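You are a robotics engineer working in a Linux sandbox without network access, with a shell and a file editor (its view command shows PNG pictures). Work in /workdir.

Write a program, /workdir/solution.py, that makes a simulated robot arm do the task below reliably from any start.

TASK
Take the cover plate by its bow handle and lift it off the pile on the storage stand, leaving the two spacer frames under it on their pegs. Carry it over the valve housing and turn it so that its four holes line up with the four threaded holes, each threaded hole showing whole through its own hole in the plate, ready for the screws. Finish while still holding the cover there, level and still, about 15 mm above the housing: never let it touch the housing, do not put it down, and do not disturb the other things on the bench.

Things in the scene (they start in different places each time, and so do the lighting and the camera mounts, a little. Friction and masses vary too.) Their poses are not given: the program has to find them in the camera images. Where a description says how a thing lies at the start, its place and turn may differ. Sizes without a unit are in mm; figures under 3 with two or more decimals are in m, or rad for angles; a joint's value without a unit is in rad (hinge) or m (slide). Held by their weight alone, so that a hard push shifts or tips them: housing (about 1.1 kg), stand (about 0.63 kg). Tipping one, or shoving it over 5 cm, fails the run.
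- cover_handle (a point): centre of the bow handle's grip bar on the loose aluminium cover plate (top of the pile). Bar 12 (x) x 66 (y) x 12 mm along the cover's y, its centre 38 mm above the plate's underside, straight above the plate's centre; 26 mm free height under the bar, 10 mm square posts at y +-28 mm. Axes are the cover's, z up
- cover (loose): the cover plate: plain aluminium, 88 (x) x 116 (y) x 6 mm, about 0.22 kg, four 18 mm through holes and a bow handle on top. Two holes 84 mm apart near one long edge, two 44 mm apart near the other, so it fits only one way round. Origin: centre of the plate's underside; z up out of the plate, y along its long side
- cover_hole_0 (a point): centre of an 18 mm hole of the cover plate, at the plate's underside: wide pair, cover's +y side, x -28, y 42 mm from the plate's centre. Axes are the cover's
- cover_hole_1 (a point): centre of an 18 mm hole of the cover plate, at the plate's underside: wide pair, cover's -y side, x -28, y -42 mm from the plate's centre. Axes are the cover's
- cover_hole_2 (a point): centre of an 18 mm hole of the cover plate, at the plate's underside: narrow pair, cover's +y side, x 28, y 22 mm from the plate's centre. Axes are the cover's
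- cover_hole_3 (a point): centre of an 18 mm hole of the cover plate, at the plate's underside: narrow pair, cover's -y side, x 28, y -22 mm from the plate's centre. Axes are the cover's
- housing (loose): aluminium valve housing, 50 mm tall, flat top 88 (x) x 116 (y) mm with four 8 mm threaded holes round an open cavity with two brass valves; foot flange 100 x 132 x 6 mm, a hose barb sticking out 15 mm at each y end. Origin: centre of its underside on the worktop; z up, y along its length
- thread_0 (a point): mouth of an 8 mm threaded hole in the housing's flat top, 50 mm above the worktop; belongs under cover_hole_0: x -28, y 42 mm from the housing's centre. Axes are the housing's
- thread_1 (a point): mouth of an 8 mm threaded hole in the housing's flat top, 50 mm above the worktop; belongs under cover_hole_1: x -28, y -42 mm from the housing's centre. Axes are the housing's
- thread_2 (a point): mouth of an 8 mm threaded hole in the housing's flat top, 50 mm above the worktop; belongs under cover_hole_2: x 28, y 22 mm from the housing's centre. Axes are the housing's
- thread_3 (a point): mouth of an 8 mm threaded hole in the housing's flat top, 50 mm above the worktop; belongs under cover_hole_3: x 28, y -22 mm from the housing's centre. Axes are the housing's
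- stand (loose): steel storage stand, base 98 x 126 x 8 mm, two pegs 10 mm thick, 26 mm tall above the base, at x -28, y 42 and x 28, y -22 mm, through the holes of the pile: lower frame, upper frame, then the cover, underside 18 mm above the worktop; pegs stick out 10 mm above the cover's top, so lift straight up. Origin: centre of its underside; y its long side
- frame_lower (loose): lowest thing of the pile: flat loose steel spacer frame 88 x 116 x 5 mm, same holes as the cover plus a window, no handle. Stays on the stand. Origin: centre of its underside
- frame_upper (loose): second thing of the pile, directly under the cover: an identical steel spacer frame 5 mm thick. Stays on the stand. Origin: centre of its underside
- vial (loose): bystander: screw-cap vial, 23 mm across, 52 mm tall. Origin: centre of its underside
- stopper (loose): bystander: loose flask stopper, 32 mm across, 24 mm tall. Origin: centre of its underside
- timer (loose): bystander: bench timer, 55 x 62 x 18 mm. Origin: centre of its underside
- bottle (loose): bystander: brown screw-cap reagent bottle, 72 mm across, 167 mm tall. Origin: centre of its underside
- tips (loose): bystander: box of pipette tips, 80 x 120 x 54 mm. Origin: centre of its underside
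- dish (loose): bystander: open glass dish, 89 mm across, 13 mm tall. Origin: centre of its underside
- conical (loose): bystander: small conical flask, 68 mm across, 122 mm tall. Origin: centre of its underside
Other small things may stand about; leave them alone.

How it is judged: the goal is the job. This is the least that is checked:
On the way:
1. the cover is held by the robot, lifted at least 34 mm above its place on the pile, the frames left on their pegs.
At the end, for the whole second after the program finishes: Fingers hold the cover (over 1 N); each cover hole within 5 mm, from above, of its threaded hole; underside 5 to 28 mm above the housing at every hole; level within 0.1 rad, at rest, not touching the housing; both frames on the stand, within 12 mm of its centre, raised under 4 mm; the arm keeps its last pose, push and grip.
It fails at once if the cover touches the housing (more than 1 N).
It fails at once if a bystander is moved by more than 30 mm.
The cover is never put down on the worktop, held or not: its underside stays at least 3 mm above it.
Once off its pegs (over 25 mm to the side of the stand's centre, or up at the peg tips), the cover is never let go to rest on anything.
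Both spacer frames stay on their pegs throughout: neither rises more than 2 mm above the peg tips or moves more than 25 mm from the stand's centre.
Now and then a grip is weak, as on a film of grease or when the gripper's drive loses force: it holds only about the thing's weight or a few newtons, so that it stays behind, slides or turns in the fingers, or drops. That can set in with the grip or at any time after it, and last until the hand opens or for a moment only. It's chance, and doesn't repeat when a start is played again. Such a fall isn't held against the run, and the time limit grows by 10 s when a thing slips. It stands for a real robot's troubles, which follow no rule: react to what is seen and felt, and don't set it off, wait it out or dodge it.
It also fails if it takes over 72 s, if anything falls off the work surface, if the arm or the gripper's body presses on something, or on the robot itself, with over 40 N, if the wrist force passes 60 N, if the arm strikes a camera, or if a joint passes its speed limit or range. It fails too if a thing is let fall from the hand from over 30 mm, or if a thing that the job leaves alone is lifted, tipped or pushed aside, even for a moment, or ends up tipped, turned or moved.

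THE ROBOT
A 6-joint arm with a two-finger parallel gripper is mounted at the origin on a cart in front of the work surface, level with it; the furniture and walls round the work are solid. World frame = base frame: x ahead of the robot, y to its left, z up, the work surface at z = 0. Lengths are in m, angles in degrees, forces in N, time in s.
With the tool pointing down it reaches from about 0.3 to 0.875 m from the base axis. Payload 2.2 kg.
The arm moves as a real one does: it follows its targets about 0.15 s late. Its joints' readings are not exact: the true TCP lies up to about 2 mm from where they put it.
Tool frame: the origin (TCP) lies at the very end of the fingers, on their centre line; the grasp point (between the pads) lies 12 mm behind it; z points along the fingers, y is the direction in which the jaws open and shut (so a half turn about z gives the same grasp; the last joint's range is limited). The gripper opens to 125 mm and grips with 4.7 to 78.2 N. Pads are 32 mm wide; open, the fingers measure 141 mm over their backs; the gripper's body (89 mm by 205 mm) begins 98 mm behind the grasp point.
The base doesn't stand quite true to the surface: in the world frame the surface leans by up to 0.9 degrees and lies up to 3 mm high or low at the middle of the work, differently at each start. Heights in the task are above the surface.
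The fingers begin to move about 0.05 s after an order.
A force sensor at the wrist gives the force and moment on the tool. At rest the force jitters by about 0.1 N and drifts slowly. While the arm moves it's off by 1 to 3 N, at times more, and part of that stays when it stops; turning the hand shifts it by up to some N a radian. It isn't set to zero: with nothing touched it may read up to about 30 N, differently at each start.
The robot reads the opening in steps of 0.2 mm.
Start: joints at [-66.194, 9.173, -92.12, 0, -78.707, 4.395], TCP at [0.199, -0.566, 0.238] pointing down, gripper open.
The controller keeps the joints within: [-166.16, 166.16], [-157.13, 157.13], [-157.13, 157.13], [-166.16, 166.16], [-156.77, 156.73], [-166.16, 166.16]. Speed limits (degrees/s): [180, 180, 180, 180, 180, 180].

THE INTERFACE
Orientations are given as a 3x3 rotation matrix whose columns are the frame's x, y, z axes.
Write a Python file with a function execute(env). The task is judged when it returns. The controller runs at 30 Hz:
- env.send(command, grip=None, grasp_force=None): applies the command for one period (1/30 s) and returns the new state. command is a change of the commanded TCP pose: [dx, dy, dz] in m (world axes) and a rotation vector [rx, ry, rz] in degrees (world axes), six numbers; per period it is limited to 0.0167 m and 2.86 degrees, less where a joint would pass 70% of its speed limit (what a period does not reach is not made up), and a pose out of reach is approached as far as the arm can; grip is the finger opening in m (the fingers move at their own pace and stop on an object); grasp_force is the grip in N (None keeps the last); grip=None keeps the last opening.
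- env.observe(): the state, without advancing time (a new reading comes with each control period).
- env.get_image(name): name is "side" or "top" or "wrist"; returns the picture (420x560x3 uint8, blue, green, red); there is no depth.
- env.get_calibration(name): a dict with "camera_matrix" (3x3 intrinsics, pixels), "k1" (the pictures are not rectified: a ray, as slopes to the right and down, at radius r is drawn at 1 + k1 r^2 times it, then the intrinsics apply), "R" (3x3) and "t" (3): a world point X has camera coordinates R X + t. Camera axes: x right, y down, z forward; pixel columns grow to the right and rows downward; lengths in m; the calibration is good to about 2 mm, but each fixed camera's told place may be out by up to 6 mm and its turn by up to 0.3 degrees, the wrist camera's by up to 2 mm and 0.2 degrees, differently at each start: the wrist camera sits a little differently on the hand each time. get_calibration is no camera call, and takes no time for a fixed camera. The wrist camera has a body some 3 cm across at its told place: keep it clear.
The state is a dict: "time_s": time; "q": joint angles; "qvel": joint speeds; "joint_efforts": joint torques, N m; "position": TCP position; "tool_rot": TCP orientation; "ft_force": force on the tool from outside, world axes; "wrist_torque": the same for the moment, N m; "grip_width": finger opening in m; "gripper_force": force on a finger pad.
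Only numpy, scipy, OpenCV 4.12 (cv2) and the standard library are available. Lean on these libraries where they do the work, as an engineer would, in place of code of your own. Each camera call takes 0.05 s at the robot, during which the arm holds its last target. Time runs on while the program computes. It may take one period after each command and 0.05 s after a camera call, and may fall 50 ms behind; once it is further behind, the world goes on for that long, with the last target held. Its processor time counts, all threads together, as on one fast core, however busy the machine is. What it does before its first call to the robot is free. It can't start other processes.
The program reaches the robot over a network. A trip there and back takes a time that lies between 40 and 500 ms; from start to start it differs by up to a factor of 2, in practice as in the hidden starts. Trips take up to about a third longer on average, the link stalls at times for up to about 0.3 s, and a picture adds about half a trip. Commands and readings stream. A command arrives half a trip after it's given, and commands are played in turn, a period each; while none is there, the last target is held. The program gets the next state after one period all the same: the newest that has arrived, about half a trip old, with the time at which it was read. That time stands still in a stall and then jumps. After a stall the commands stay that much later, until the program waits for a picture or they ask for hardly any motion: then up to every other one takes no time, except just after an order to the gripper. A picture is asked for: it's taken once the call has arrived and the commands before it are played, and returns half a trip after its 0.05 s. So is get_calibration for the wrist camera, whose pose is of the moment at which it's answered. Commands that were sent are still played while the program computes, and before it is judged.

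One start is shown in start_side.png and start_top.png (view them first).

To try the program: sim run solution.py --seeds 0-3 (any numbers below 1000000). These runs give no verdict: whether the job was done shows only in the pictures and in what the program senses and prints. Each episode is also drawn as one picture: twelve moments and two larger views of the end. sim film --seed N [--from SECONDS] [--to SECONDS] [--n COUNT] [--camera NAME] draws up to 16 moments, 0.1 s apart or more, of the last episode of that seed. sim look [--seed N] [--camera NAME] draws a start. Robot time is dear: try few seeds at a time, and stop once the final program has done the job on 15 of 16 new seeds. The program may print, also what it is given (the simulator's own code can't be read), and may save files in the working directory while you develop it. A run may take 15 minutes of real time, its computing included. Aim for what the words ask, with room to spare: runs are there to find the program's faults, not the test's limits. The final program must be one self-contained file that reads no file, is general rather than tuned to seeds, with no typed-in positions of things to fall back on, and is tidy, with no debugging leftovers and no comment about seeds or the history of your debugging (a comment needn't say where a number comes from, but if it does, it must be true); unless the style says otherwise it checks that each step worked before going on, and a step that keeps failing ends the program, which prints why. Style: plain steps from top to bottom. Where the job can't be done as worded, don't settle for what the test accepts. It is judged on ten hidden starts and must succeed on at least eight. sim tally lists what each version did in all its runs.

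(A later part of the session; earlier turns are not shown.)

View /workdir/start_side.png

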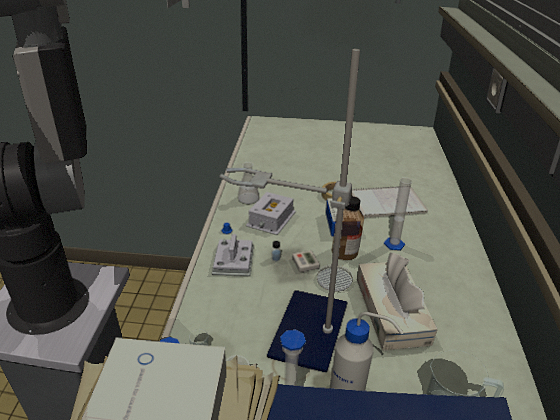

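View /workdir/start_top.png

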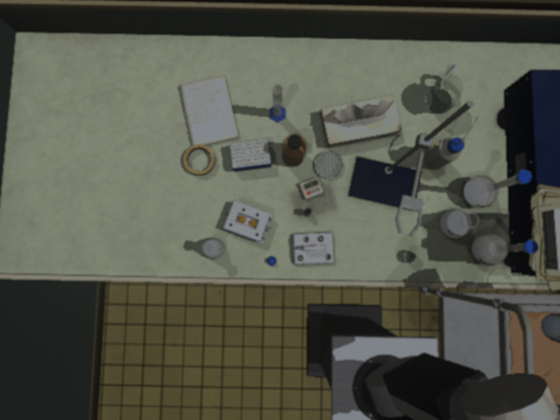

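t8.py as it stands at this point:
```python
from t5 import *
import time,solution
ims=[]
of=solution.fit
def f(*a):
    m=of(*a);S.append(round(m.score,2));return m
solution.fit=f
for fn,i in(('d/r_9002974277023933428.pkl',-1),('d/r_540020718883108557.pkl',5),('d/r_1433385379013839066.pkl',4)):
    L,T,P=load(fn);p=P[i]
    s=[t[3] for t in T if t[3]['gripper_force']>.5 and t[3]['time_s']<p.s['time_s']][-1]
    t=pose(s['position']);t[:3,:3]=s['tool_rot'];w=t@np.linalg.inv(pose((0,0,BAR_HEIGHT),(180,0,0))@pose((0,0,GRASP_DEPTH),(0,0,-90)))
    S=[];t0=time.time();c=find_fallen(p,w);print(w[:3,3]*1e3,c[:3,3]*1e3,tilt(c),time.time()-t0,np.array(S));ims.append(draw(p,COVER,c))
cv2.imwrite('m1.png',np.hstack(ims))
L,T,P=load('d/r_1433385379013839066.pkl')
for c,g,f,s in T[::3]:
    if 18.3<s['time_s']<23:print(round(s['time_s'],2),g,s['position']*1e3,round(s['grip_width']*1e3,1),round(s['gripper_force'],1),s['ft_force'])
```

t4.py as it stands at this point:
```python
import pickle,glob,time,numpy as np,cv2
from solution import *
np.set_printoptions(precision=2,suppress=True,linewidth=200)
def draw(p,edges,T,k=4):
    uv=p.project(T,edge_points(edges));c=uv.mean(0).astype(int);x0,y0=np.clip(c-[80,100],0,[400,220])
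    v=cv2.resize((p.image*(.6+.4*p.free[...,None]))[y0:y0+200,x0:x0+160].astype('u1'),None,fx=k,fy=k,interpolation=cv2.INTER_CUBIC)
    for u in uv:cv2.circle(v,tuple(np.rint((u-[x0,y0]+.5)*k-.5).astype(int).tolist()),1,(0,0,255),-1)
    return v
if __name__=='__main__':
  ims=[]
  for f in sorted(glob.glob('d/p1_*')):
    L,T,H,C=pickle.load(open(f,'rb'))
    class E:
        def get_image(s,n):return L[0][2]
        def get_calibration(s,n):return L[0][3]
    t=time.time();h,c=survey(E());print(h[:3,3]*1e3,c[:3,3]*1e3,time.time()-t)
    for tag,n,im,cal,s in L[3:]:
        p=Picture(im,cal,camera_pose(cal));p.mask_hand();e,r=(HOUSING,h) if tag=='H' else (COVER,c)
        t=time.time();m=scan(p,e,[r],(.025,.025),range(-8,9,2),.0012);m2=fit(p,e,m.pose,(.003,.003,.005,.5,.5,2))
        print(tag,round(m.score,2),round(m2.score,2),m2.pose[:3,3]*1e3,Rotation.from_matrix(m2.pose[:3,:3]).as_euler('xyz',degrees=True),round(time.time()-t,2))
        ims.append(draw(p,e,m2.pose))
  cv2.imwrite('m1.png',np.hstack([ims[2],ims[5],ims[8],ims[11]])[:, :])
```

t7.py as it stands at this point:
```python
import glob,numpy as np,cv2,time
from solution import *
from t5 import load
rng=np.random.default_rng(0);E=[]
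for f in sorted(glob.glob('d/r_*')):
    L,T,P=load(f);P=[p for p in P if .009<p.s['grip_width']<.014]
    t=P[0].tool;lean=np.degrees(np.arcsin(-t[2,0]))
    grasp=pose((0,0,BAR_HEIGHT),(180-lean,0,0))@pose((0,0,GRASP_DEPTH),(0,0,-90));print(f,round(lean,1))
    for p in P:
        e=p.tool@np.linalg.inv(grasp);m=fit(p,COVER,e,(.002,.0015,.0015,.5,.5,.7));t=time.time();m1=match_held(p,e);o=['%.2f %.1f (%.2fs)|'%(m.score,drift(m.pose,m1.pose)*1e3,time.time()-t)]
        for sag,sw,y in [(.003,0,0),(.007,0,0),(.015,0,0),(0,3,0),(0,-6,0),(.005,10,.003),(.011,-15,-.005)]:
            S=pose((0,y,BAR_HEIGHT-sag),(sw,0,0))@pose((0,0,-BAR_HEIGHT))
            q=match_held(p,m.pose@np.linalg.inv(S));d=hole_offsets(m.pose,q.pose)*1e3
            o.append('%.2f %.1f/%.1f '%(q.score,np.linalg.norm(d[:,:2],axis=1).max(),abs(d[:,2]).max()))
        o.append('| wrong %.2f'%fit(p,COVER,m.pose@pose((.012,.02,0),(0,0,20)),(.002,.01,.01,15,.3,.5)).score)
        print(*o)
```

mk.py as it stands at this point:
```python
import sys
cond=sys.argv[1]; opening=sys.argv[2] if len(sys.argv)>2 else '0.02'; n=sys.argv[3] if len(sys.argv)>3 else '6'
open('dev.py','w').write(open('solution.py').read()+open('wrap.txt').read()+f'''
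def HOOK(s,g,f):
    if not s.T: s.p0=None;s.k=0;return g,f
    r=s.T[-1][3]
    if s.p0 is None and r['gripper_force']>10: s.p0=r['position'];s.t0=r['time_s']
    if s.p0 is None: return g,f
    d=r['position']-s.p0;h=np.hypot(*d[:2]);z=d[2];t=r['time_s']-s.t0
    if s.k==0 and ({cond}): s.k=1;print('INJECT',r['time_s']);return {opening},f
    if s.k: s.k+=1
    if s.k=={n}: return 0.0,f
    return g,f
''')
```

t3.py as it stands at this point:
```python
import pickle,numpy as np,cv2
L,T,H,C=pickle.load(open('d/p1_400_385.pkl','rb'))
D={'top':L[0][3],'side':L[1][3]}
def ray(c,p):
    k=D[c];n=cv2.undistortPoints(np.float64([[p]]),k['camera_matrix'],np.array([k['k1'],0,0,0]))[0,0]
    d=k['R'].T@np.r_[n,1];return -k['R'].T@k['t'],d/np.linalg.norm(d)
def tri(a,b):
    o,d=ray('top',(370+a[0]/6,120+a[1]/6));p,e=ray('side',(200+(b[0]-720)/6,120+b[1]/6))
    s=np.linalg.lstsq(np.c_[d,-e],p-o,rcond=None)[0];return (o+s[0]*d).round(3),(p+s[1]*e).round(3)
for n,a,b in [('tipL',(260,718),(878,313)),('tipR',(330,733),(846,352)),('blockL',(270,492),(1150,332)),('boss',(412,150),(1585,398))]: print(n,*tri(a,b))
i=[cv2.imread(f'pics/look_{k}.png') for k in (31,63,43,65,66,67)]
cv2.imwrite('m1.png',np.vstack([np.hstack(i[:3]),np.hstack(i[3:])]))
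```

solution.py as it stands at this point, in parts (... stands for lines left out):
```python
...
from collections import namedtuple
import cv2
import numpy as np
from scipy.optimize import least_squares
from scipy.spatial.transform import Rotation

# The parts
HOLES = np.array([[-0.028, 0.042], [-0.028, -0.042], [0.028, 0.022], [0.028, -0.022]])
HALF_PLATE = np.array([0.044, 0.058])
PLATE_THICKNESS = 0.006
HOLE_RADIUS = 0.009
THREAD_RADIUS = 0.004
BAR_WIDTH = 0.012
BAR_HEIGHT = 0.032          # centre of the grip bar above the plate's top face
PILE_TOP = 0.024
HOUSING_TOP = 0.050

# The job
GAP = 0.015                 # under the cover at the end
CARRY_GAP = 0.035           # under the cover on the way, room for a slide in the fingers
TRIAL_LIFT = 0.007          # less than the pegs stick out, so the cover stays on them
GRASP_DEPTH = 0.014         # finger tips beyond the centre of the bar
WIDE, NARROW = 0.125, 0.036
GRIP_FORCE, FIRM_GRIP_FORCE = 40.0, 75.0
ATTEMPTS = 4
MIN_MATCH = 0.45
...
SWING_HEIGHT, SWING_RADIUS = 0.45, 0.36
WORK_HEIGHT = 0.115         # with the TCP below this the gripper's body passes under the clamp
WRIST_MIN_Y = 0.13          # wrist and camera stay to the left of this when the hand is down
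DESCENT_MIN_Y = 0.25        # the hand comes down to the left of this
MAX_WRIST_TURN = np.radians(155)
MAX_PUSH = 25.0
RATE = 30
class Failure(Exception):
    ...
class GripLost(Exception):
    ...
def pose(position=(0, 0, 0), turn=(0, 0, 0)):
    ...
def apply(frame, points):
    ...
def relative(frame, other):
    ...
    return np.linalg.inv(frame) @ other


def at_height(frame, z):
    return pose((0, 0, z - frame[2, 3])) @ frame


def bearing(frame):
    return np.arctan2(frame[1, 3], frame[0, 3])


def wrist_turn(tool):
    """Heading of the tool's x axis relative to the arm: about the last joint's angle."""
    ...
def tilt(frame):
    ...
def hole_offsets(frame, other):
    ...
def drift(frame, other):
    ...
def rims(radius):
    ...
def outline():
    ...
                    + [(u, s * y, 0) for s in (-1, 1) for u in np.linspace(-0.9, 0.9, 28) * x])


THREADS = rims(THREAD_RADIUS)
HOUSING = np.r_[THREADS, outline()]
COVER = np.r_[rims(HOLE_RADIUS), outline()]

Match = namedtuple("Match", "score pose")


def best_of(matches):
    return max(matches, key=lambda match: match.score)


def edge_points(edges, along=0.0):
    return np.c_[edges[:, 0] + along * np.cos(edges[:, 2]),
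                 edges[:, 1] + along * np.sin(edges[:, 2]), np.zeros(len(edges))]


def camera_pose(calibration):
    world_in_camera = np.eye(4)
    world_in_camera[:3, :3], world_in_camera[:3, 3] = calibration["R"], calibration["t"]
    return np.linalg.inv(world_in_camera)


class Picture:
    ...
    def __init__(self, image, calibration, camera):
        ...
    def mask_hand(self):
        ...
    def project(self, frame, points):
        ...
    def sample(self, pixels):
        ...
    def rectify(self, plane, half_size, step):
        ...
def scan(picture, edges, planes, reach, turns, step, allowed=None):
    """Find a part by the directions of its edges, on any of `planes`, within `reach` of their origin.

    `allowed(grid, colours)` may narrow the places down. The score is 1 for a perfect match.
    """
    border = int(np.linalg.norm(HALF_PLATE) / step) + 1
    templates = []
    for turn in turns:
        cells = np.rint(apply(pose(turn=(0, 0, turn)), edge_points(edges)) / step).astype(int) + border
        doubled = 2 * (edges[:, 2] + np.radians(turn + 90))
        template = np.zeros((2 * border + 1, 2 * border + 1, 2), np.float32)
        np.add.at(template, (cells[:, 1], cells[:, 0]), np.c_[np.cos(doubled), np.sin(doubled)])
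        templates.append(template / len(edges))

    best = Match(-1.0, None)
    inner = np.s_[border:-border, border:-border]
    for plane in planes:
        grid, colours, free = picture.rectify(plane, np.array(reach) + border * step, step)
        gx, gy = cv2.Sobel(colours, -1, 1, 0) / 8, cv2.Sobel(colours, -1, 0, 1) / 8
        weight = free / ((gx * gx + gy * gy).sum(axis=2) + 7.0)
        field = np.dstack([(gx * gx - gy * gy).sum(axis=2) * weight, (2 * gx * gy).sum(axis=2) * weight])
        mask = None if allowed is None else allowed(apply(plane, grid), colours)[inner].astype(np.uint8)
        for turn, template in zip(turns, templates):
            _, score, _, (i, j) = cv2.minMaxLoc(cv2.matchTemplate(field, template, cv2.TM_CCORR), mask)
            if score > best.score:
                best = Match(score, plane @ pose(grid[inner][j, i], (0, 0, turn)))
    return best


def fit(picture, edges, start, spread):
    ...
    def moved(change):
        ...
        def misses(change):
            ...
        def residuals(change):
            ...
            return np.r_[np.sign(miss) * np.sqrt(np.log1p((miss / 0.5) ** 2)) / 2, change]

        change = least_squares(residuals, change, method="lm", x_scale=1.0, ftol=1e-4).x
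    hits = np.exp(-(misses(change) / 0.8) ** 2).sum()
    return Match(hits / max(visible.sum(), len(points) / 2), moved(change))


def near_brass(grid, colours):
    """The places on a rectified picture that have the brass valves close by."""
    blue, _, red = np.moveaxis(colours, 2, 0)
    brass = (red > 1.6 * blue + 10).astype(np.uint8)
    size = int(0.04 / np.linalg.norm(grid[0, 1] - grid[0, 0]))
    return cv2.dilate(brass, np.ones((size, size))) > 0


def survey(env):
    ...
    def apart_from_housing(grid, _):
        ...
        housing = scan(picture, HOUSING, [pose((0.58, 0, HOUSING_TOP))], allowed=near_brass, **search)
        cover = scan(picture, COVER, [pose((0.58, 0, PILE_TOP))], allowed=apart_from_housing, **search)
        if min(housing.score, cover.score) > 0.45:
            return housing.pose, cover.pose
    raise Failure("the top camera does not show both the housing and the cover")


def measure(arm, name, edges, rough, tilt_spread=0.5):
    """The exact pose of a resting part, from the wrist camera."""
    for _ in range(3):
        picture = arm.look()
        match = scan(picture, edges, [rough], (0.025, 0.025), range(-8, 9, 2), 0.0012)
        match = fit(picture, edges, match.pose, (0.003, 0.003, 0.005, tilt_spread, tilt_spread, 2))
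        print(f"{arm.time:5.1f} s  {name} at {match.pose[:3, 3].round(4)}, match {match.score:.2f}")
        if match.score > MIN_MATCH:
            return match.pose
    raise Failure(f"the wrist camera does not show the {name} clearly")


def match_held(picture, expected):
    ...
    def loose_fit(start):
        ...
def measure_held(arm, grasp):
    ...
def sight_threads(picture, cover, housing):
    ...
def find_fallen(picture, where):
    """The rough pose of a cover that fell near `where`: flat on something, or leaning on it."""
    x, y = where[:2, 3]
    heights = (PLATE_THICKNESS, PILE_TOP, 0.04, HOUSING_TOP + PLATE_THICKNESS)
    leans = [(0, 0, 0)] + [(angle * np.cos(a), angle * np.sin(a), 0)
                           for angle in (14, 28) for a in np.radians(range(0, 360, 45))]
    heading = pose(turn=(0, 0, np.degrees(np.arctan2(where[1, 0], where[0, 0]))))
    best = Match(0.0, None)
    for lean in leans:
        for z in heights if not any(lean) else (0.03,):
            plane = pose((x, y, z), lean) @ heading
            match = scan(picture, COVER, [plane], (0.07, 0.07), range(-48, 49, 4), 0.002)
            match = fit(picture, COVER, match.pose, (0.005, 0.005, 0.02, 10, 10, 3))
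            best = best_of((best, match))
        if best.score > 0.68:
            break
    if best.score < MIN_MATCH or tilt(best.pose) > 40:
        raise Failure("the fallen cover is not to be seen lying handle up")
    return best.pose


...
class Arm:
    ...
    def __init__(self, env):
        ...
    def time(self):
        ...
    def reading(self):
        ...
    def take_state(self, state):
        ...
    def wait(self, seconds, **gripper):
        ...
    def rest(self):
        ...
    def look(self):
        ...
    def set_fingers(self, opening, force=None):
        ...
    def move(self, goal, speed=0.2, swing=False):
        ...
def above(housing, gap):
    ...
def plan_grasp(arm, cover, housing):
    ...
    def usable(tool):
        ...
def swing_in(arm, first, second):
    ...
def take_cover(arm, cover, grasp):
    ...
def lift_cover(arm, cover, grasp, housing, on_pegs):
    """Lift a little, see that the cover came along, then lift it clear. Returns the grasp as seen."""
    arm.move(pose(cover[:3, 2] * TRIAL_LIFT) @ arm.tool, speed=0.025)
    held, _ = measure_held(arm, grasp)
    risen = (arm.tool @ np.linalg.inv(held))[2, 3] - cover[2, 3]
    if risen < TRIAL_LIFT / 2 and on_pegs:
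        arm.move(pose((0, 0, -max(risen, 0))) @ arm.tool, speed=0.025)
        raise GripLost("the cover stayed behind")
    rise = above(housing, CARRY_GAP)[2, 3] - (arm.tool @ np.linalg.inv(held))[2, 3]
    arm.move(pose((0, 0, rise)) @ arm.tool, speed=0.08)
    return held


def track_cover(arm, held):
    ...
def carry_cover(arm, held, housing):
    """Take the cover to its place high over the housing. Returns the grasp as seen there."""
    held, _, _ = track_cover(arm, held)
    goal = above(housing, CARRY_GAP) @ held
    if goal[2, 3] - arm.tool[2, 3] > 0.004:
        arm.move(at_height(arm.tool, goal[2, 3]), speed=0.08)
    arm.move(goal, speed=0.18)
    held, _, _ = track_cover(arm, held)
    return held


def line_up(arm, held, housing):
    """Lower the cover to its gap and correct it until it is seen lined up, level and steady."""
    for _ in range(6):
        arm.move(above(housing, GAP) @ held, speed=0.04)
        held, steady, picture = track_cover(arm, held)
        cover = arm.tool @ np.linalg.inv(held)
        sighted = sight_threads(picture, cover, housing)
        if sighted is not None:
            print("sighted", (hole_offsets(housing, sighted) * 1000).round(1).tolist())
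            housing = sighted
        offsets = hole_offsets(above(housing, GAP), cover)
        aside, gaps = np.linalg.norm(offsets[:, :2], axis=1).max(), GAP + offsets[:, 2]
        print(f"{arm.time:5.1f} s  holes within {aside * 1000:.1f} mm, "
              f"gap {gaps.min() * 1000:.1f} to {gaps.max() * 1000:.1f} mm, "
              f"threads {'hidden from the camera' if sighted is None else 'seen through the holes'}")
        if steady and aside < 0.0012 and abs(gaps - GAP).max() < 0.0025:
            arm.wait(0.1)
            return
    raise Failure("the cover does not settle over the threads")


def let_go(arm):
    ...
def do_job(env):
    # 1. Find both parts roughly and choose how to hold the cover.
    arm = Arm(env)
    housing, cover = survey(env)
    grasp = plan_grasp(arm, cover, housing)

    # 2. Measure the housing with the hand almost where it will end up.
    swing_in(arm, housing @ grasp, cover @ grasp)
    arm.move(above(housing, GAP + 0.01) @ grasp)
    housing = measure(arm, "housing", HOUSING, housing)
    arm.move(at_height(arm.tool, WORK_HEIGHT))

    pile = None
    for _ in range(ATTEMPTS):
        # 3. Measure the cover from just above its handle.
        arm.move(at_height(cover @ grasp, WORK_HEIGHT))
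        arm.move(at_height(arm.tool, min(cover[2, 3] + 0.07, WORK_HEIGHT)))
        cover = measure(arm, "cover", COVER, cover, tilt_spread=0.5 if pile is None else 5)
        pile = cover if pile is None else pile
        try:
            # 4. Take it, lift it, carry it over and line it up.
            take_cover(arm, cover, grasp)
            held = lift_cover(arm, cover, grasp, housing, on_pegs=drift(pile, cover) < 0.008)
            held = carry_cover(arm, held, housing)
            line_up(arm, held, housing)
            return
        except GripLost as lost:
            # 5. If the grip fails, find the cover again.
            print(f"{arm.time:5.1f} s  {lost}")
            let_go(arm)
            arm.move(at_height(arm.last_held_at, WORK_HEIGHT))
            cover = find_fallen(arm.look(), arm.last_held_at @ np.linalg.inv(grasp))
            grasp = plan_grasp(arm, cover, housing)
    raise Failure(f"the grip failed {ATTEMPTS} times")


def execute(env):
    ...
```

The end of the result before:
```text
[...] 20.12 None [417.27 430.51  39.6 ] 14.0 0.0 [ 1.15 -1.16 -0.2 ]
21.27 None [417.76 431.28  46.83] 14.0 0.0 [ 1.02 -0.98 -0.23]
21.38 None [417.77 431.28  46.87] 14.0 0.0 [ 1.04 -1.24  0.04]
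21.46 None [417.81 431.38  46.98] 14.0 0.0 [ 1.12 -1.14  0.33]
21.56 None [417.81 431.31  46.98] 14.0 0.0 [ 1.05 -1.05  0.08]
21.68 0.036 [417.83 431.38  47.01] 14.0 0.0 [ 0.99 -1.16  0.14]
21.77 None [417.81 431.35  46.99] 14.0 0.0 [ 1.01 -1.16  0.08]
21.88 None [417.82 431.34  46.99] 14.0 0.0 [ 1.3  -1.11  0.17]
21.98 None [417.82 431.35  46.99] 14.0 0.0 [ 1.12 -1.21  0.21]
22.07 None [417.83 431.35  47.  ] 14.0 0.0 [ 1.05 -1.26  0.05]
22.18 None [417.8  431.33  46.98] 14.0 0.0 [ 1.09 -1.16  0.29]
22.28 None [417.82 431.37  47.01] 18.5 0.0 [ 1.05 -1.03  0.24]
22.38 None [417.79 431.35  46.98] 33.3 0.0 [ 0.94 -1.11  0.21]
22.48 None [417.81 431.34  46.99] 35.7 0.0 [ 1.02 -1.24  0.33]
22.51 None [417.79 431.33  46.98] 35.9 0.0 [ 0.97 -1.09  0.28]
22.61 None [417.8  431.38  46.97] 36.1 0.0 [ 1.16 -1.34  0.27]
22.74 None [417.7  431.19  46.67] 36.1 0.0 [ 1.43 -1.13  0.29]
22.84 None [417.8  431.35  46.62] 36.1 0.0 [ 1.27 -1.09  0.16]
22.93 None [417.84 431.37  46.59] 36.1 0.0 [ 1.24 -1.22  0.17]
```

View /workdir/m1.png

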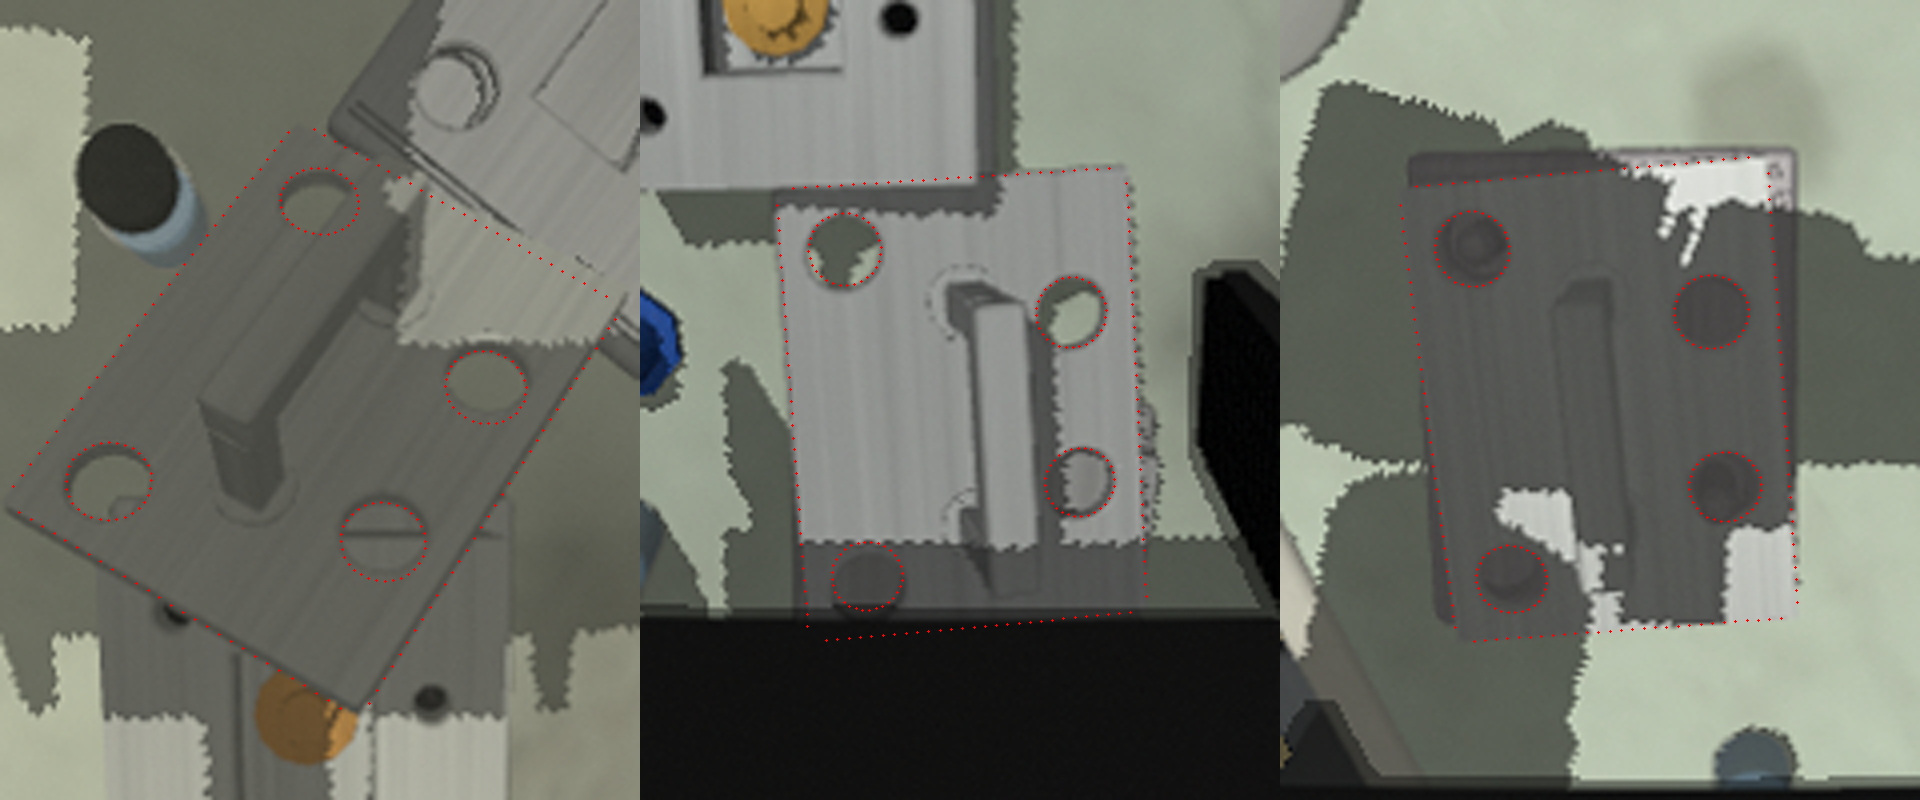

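```bash
cd /workdir; python3 - <<'E'
s=open('solution.py').read()
a=s.index("def rims(");b=s.index("Match = namedtuple")
s=s[:a]+'''# A shape is a list of edge points: rows of x, y, z and the edge's direction in the x-y plane.

def rims(radius):
    angles = np.linspace(0, 2 * np.pi, 32, endpoint=False)
    return np.array([(x + radius * np.cos(a), y + radius * np.sin(a), 0, a + np.pi / 2)
                     for x, y in HOLES for a in angles])


def rectangle(x, y, z, spacing):
    def side(half):
        return np.linspace(-0.9 * half, 0.9 * half, round(1.8 * half / spacing) + 1)

    return np.array([(sign * x, v, z, np.pi / 2) for sign in (-1, 1) for v in side(y)]
                    + [(u, sign * y, z, 0) for sign in (-1, 1) for u in side(x)])


THREADS = rims(THREAD_RADIUS)
HOUSING = np.r_[THREADS, rectangle(*HALF_PLATE, 0, 0.003)]
PLATE = np.r_[rims(HOLE_RADIUS), rectangle(*HALF_PLATE, 0, 0.003)]
COVER = np.r_[PLATE, rectangle(BAR_WIDTH / 2, BAR_LENGTH / 2, BAR_HEIGHT + BAR_WIDTH / 2, 0.002)]

'''+s[b:]
a=s.index("    return np.c_[edges[:, 0] + along");b=s.index("def camera_pose")
s=s[:a]+'''    direction = edges[:, 3]
    return edges[:, :3] + along * np.c_[np.cos(direction), np.sin(direction), np.zeros(len(edges))]


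'''+s[b:]
s=s.replace("doubled = 2 * (edges[:, 2]","doubled = 2 * (edges[:, 3]").replace("BAR_WIDTH = 0.012\n","BAR_WIDTH, BAR_LENGTH = 0.012, 0.066\n")
s=s.replace("    border = int(np.linalg.norm(HALF_PLATE)","    edges = edges[edges[:, 2] == 0]\n    border = int(np.linalg.norm(HALF_PLATE)")
s=s.replace("def near_brass",'''def fit_askew(picture, match):
    """Fit a cover that may lie at any tilt, starting from tilts all round to escape false fits."""
    for angle in (10, 5, 3):
        turns = [(0, 0, 0), (angle, 0, 0), (-angle, 0, 0), (0, angle, 0), (0, -angle, 0)]
        match = best_of(fit(picture, COVER, match.pose @ pose(turn=turn), ANY_POSE) for turn in turns)
    return match


def near_brass''')
s=s.replace("Match = namedtuple","ANY_POSE = (0.005, 0.005, 0.02, 10, 10, 3)\n\nMatch = namedtuple")
a=s.index("    best = Match(0.0, None)\n    for lean");b=s.index("    if best.score < MIN_MATCH or tilt")
s=s[:a]+'''
    def candidates(planes):
        for plane in planes:
            match = scan(picture, COVER, [plane @ heading], (0.07, 0.07), range(-48, 49, 4), 0.002)
            yield fit(picture, COVER, match.pose, ANY_POSE)

    best = fit_askew(picture, best_of(candidates(pose((x, y, z)) for z in heights)))
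    if best.score < 0.7 or tilt(best.pose) > 5:
        leaning = best_of(candidates(pose((x, y, 0.035), lean) for lean in leans))
        best = best_of((best, fit_askew(picture, leaning)))
'''+s[b:]
s=s.replace("""    leans = [(0, 0, 0)] + [(angle * np.cos(a), angle * np.sin(a), 0)
                           for angle in (14, 28) for a in np.radians(range(0, 360, 45))]""","""    leans = [(angle * np.cos(a), angle * np.sin(a), 0)
             for angle in (14, 28) for a in np.radians(range(0, 360, 45))]""")
s=s.replace("def measure(arm, name, edges, rough, tilt_spread=0.5):","def measure(arm, name, edges, rough, askew=False):")
s=s.replace("""        match = fit(picture, edges, match.pose, (0.003, 0.003, 0.005, tilt_spread, tilt_spread, 2))
""","""        match = fit(picture, edges, match.pose, (0.003, 0.003, 0.005, 0.5, 0.5, 2))
        if askew:
            match = fit_askew(picture, match)
""").replace("tilt_spread=0.5 if pile is None else 5","askew=pile is not None")
open('solution.py','w').write(s)
E
python3 t8.py | head -9; python3 t4.py; cp d/r_9002974277023933428.pkl d/fall1.pkl; python3 t8.py >/dev/null; sed -i 's/for p in P:/for p in P[-4:]:/' t7.py; python3 t7.py
```

View /workdir/m1.png

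```text
[471.91 289.79  95.59] [441.36 263.62  40.71] 28.25497682215211 4.113482475280762 [0.42 0.47 0.46 0.38 0.46 0.41 0.49 0.47 0.44 0.49 0.51 0.48 0.48 0.47 0.51 0.5  0.48 0.48 0.5  0.42 0.44 0.47 0.42 0.49 0.59 0.45 0.35 0.2  0.33 0.34 0.4  0.47 0.82 0.4  0.33 0.82 0.57 0.77 0.58
 0.45 0.82 0.74 0.81 0.68 0.82 0.81 0.82 0.82 0.82 0.82]
[441.71 280.13  92.66] [457.53 281.47  29.5 ] 13.849059300388825 4.317225933074951 [0.63 0.65 0.59 0.56 0.66 0.66 0.65 0.73 0.62 0.72 0.72 0.72 0.76 0.73 0.75 0.75 0.74 0.75 0.72 0.49 0.75 0.75 0.68 0.63 0.56 0.53 0.43 0.51 0.5  0.53 0.61 0.61 0.55 0.45 0.48 0.75 0.75 0.75 0.61
 0.66 0.76 0.75 0.75 0.76 0.72 0.76 0.74 0.75 0.75 0.73]
[418.06 432.06  95.03] [417.81 430.83  21.21] 0.5625800689130657 1.066627025604248 [0.79 0.76 0.52 0.36 0.77 0.76 0.78 0.59 0.64 0.79 0.79 0.79 0.78 0.78 0.78 0.76 0.78 0.78 0.76]
18.43 0.0 [417.63 431.12  45.02] 36.1 0.0 [ 0.53 -1.03  0.01]
18.54 None [417.65 431.09  41.48] 36.1 0.0 [ 1.26 -1.02  0.03]
18.64 None [417.7  431.14  40.26] 36.1 0.0 [ 0.99 -1.19  0.04]
18.75 None [417.93 431.45  40.23] 36.1 0.0 [ 1.03 -1.07  0.1 ]
[400. 387.  50.] [463. 171.  24.] 1.8023889064788818
H 0.79 0.75 [409.51 385.3   48.65] [  0.01  -0.04 -32.56] 0.08
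H 0.75 0.82 [409.   385.74  48.28] [ -0.02  -0.24 -32.5 ] 0.07
H 0.74 0.82 [408.83 385.95  47.72] [  0.01  -0.19 -32.58] 0.09
C 0.86 0.76 [475.39 170.13  27.3 ] [ -0.15  -0.15 -24.99] 0.08
C 0.91 0.78 [474.52 170.    24.85] [  0.2   -0.15 -24.93] 0.07
C 0.84 0.74 [474.26 170.25  22.9 ] [ -0.18  -0.07 -24.72] 0.07
[448. 393.  50.] [433. 186.  24.] 1.927448034286499
H 0.77 0.81 [450.58 394.15  55.93] [ 0.01  0.07 -8.77] 0.09
H 0.67 0.88 [450.58 394.36  56.97] [ 0.04  0.04 -8.57] 0.07
H 0.62 0.78 [450.71 394.57  56.56] [-0.05  0.13 -8.63] 0.09
C 0.82 0.71 [433.65 189.62  33.03] [  0.08   0.55 -11.87] 0.1
C 0.76 0.77 [432.71 189.08  29.46] [ -0.15   0.84 -11.59] 0.09
C 0.63 0.69 [432.22 189.09  28.52] [ -0.05   1.09 -11.52] 0.09
d/r_1433385379013839066.pkl -0.0
0.71 0.0 (0.50s)| 0.73 0.1/0.5  0.73 0.1/0.5  0.73 0.1/0.5  0.73 0.1/0.4  0.73 0.1/0.5  0.73 0.1/0.5  0.73 0.1/0.5  | wrong 0.24
0.73 0.0 (0.44s)| 0.72 0.1/0.7  0.73 0.1/0.8  0.73 0.1/1.0  0.75 0.1/0.9  0.73 0.1/0.9  0.74 0.1/0.7  0.74 0.1/0.7  | wrong 0.20
0.71 0.0 (0.73s)| 0.71 0.3/1.0  0.69 0.4/1.6  0.71 1.3/1.6  0.69 1.2/3.1  0.70 1.3/1.7  0.71 1.3/1.6  0.71 1.3/1.6  | wrong 0.20
0.68 0.0 (0.75s)| 0.70 0.2/0.9  0.69 0.3/1.7  0.69 0.4/3.0  0.73 1.5/2.8  0.67 1.3/7.4  0.61 1.7/2.4  0.63 0.7/3.9  | wrong 0.17
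d/r_1464032289463347102.pkl -0.1
0.83 0.0 (0.56s)| 0.83 0.1/0.5  0.81 0.2/0.9  0.85 0.1/0.4  0.85 0.1/0.4  0.85 0.1/0.4  0.85 0.1/0.3  0.85 0.1/0.4  | wrong 0.26
0.81 0.0 (0.56s)| 0.81 0.1/0.5  0.79 0.2/0.9  0.81 0.1/0.5  0.82 0.1/0.4  0.82 0.1/0.5  0.82 0.1/0.5  0.82 0.1/0.5  | wrong 0.19
0.78 0.0 (0.35s)| 0.78 0.1/0.6  0.76 0.2/1.3  0.78 0.0/0.2  0.75 0.2/2.5  0.79 1.3/1.7  0.78 0.0/0.1  0.78 1.3/1.7  | wrong 0.21
0.78 0.0 (0.61s)| 0.79 0.1/0.6  0.75 0.3/1.3  0.79 0.1/0.8  0.79 0.1/0.9  0.78 0.0/0.2  0.78 0.1/0.9  0.79 0.1/0.9  | wrong 0.26
d/r_2752570064896003145.pkl -0.1
0.72 0.0 (0.59s)| 0.72 0.0/0.3  0.71 0.2/0.7  0.73 0.2/0.4  0.75 0.3/0.7  0.73 0.2/0.4  0.74 0.2/0.4  0.73 0.2/0.5  | wrong 0.23
0.80 0.0 (0.66s)| 0.73 0.3/0.6  0.75 0.4/4.0  0.75 0.4/4.1  0.78 0.3/2.2  0.72 1.2/1.4  0.74 0.4/4.0  0.72 1.2/1.4  | wrong 0.27
0.81 0.0 (0.60s)| 0.81 0.1/0.4  0.79 0.2/0.9  0.80 0.1/1.2  0.81 0.1/1.1  0.78 0.3/1.8  0.80 0.1/1.1  0.80 0.1/1.1  | wrong 0.26
0.78 0.0 (0.55s)| 0.78 0.1/0.5  0.81 0.1/1.5  0.81 0.1/1.5  0.79 0.2/1.8  0.81 0.1/1.7  0.81 0.2/1.5  0.81 0.2/1.5  | wrong 0.28
d/r_540020718883108557.pkl -0.2
0.74 0.0 (0.56s)| 0.76 0.1/0.6  0.75 0.2/1.1  0.75 0.1/0.4  0.75 0.1/1.5  0.75 0.1/0.4  0.76 0.1/0.3  0.76 0.2/0.4  | wrong 0.25
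0.75 1.3 (0.46s)| 0.80 0.3/1.3  0.80 0.3/1.3  0.80 0.2/1.3  0.80 0.3/1.3  0.80 0.2/1.3  0.80 0.3/1.3  0.80 0.3/1.3  | wrong 0.26
0.79 0.0 (0.65s)| 0.79 0.1/0.4  0.78 0.1/0.8  0.80 0.1/0.2  0.79 0.2/1.4  0.79 0.1/1.3  0.79 1.0/2.1  0.79 0.1/1.4  | wrong 0.23
0.79 0.0 (0.59s)| 0.82 0.2/1.4  0.82 0.2/1.3  0.82 0.2/1.3  0.82 0.2/1.4  0.82 0.2/1.3  0.83 0.2/1.3  0.82 0.2/1.3  | wrong 0.25
d/r_6077120722515971072.pkl 10.1
0.80 0.0 (0.62s)| 0.80 0.1/0.3  0.79 0.3/0.7  0.81 0.1/0.2  0.82 0.1/0.3  0.81 0.1/0.2  0.80 0.0/0.2  0.81 0.0/0.2  | wrong 0.29
0.81 0.0 (0.60s)| 0.81 0.2/0.4  0.80 0.3/0.9  0.81 0.0/0.2  0.82 0.1/0.3  0.81 0.0/0.2  0.81 0.1/0.2  0.82 0.1/0.2  | wrong 0.25
0.79 0.0 (0.64s)| 0.80 0.0/0.3  0.79 0.2/0.7  0.80 0.1/0.2  0.82 0.1/0.3  0.81 0.1/0.2  0.81 0.1/0.2  0.81 0.1/0.2  | wrong 0.29
0.79 0.0 (0.60s)| 0.81 0.1/0.4  0.79 0.2/0.8  0.82 0.1/0.3  0.82 0.1/0.3  0.81 0.0/0.3  0.81 0.0/0.2  0.81 0.0/0.2  | wrong 0.28
d/r_6256023329000015026.pkl 19.7
0.76 0.0 (0.53s)| 0.78 0.3/0.4  0.77 0.5/0.8  0.78 0.2/0.4  0.78 0.1/0.3  0.78 0.2/0.4  0.78 0.4/0.6  0.78 0.2/0.3  | wrong 0.25
0.76 0.0 (0.86s)| 0.78 0.3/0.5  0.78 0.2/0.6  0.79 0.1/0.3  0.79 0.2/0.4  0.78 0.2/0.3  0.79 0.1/0.4  0.79 0.2/0.4  | wrong 0.28
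0.83 0.0 (0.42s)| 0.84 0.2/0.4  0.82 0.3/0.6  0.84 0.1/0.2  0.84 0.1/0.3  0.84 0.1/0.2  0.84 0.1/0.3  0.84 0.1/0.3  | wrong 0.26
0.83 0.0 (0.51s)| 0.83 0.2/0.4  0.81 0.3/0.7  0.84 0.1/0.3  0.83 0.1/0.3  0.83 0.1/0.3  0.83 0.1/0.3  0.83 0.1/0.3  | wrong 0.30
d/r_8182579790032925887.pkl -0.1
0.73 0.0 (0.72s)| 0.74 0.1/0.4  0.74 0.0/0.2  0.79 1.3/1.9  0.74 0.0/0.3  0.79 1.3/1.9  0.74 0.0/0.1  0.74 0.1/1.3  | wrong 0.22
0.72 0.0 (0.66s)| 0.72 0.1/0.3  0.70 0.2/0.9  0.77 1.1/1.4  0.74 0.2/0.6  0.77 1.2/1.5  0.77 1.1/1.4  0.73 0.0/0.1  | wrong 0.19
0.73 0.0 (0.68s)| 0.74 0.0/0.4  0.74 0.1/0.8  0.75 0.0/0.1  0.74 0.0/0.1  0.71 1.9/2.3  0.72 1.2/2.1  0.73 0.1/0.1  | wrong 0.17
0.76 0.0 (0.58s)| 0.73 0.2/0.7  0.75 0.1/0.8  0.76 0.0/0.2  0.76 0.2/0.5  0.75 1.8/1.9  0.75 0.0/0.1  0.74 0.1/0.2  | wrong 0.18
d/r_9002974277023933428.pkl 0.1
0.78 0.0 (0.60s)| 0.78 0.1/0.4  0.77 0.1/0.7  0.79 0.0/0.1  0.79 0.0/0.3  0.79 0.0/0.2  0.79 0.0/0.2  0.79 0.0/0.1  | wrong 0.24
0.71 0.0 (0.58s)| 0.71 0.1/0.5  0.69 0.2/1.0  0.71 0.1/0.2  0.71 0.1/0.2  0.71 0.1/0.2  0.71 0.1/0.3  0.72 0.2/0.3  | wrong 0.20
```

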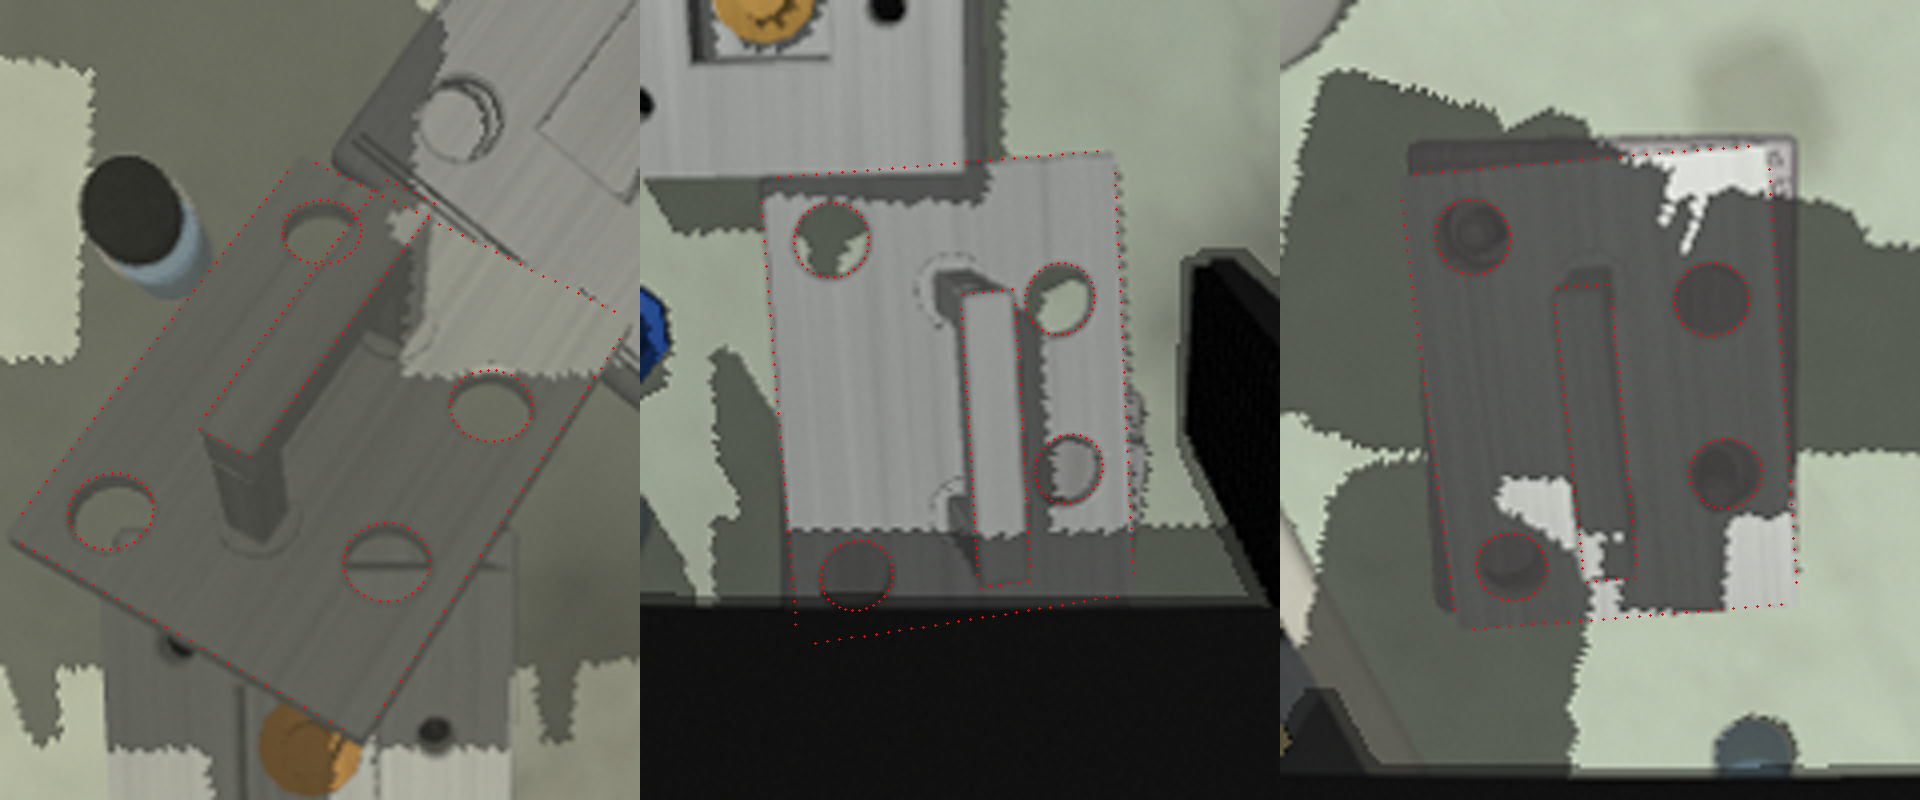

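```bash
cd /workdir; python3 - <<'E'
s=open('solution.py').read()
s=s.replace('''def bearing(frame):''','''def levelled(frame):
    return pose(frame[:3, 3], (0, 0, np.degrees(np.arctan2(frame[1, 0], frame[0, 0]))))


def bearing(frame):''')
s=s.replace("    x, y = where[:2, 3]\n    heights","    heights")
s=s.replace("    heading = pose(turn=(0, 0, np.degrees(np.arctan2(where[1, 0], where[0, 0]))))\n","")
s=s.replace("[plane @ heading]","[plane]").replace("candidates(pose((x, y, z)) for z in heights)","candidates(at_height(levelled(where), z) for z in heights)")
s=s.replace("candidates(pose((x, y, 0.035), lean) for lean in leans)","candidates(at_height(levelled(where), 0.035) @ pose(turn=lean) for lean in leans)")
a=s.index("    goal = above(housing, CARRY_GAP) @ held\n");b=s.index("    held, _, _ = track_cover(arm, held)\n    return held")
s=s[:a]+'''    goal, cover = above(housing, CARRY_GAP), arm.tool @ np.linalg.inv(held)
    level = at_height(levelled(cover), goal[2, 3])
    if drift(level, cover) > 0.004:
        arm.move(level @ held, speed=0.08)
    arm.move(goal @ held, speed=0.18)
'''+s[b:]
s=s.replace('''            print("sighted", (hole_offsets(housing, sighted) * 1000).round(1).tolist())\n''','')
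s=s.replace("'hidden from the camera' if","'not seen' if")
s=s.replace("if risen < TRIAL_LIFT / 2 and on_pegs","if risen < TRIAL_LIFT - 0.003 and on_pegs")
open('solution.py','w').write(s)
E
cat > t9.py <<'E'
import pickle,glob,numpy as np,cv2,solution
from solution import *
L,T,H,C=pickle.load(open('d/p1_400_385.pkl','rb'));cal=L[0][3]
S=[];os_=solution.scan
def sc(*a,**k):m=os_(*a,**k);S.append(m.score);return m
solution.scan=sc;ims=[]
for k in range(5,65):
    im=cv2.imread(f'pics/look_{k}.png')
    class E:
        def get_image(s,n):return im
        def get_calibration(s,n):return cal
    h,c=survey(E());p=Picture(im,cal,camera_pose(cal));v=im.copy()
    for t,col in((h,(255,0,0)),(c,(0,0,255))):
        for u in p.project(t,np.c_[HOLES,np.zeros(4)]):cv2.circle(v,tuple(np.rint(u).astype(int).tolist()),2,col,-1)
    ims.append(v[180:290,200:410])
print(np.sort(S[::2])[:5],np.sort(S[1::2])[:5],len(S))
cv2.imwrite('m1.png',cv2.resize(np.vstack([np.hstack(ims[i:i+6]) for i in range(0,60,6)]),None,fx=1.4,fy=1.4))
E
python3 t9.py; python3 mk.py "h>0.012 and z>0.04"; sim run dev.py --seeds 1
```

View /workdir/m1.png

```text
[0.54837167 0.56242746 0.57008445 0.57746804 0.57754302] [0.53413796 0.65487576 0.6620183  0.66716975 0.68952453] 120
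seed 1: ran (49.1 s, 5.64 s of it while the program computed)
  peaks (forces smoothed over 0.04 s; joint_speed as a share of its limit): {'wrist_N': 3.73, 'joint_speed': 0.37}
  printed:
     11.2 s  housing at [0.4827 0.1848 0.0524], match 0.89
     14.5 s  cover at [0.4622 0.374  0.0267], match 0.73
     19.9 s  cover in the hand 1.5 mm from where it was, match 0.75
     22.3 s  cover in the hand 0.7 mm from where it was, match 0.71
    INJECT 23.5667
     24.4 s  the cover slipped out of the fingers
     31.9 s  cover at [0.4452 0.2656 0.0428], match 0.78
     37.9 s  cover in the hand 0.5 mm from where it was, match 0.75
     40.1 s  cover in the hand 0.5 mm from where it was, match 0.75
     43.0 s  cover in the hand 0.6 mm from where it was, match 0.79
     45.0 s  cover in the hand 1.0 mm from where it was, match 0.80
     45.0 s  holes within 1.6 mm, gap 14.2 to 14.3 mm, threads seen through the holes
     46.8 s  cover in the hand 0.5 mm from where it was, match 0.83
     46.8 s  holes within 0.8 mm, gap 15.3 to 15.4 mm, threads seen through the holes
    Done: holding the cover lined up over the housing.
    d/r_9002974277023933428.pkl
seed 1 drawn, picture: /workdir/pics/film_14_1.png
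1 run
```

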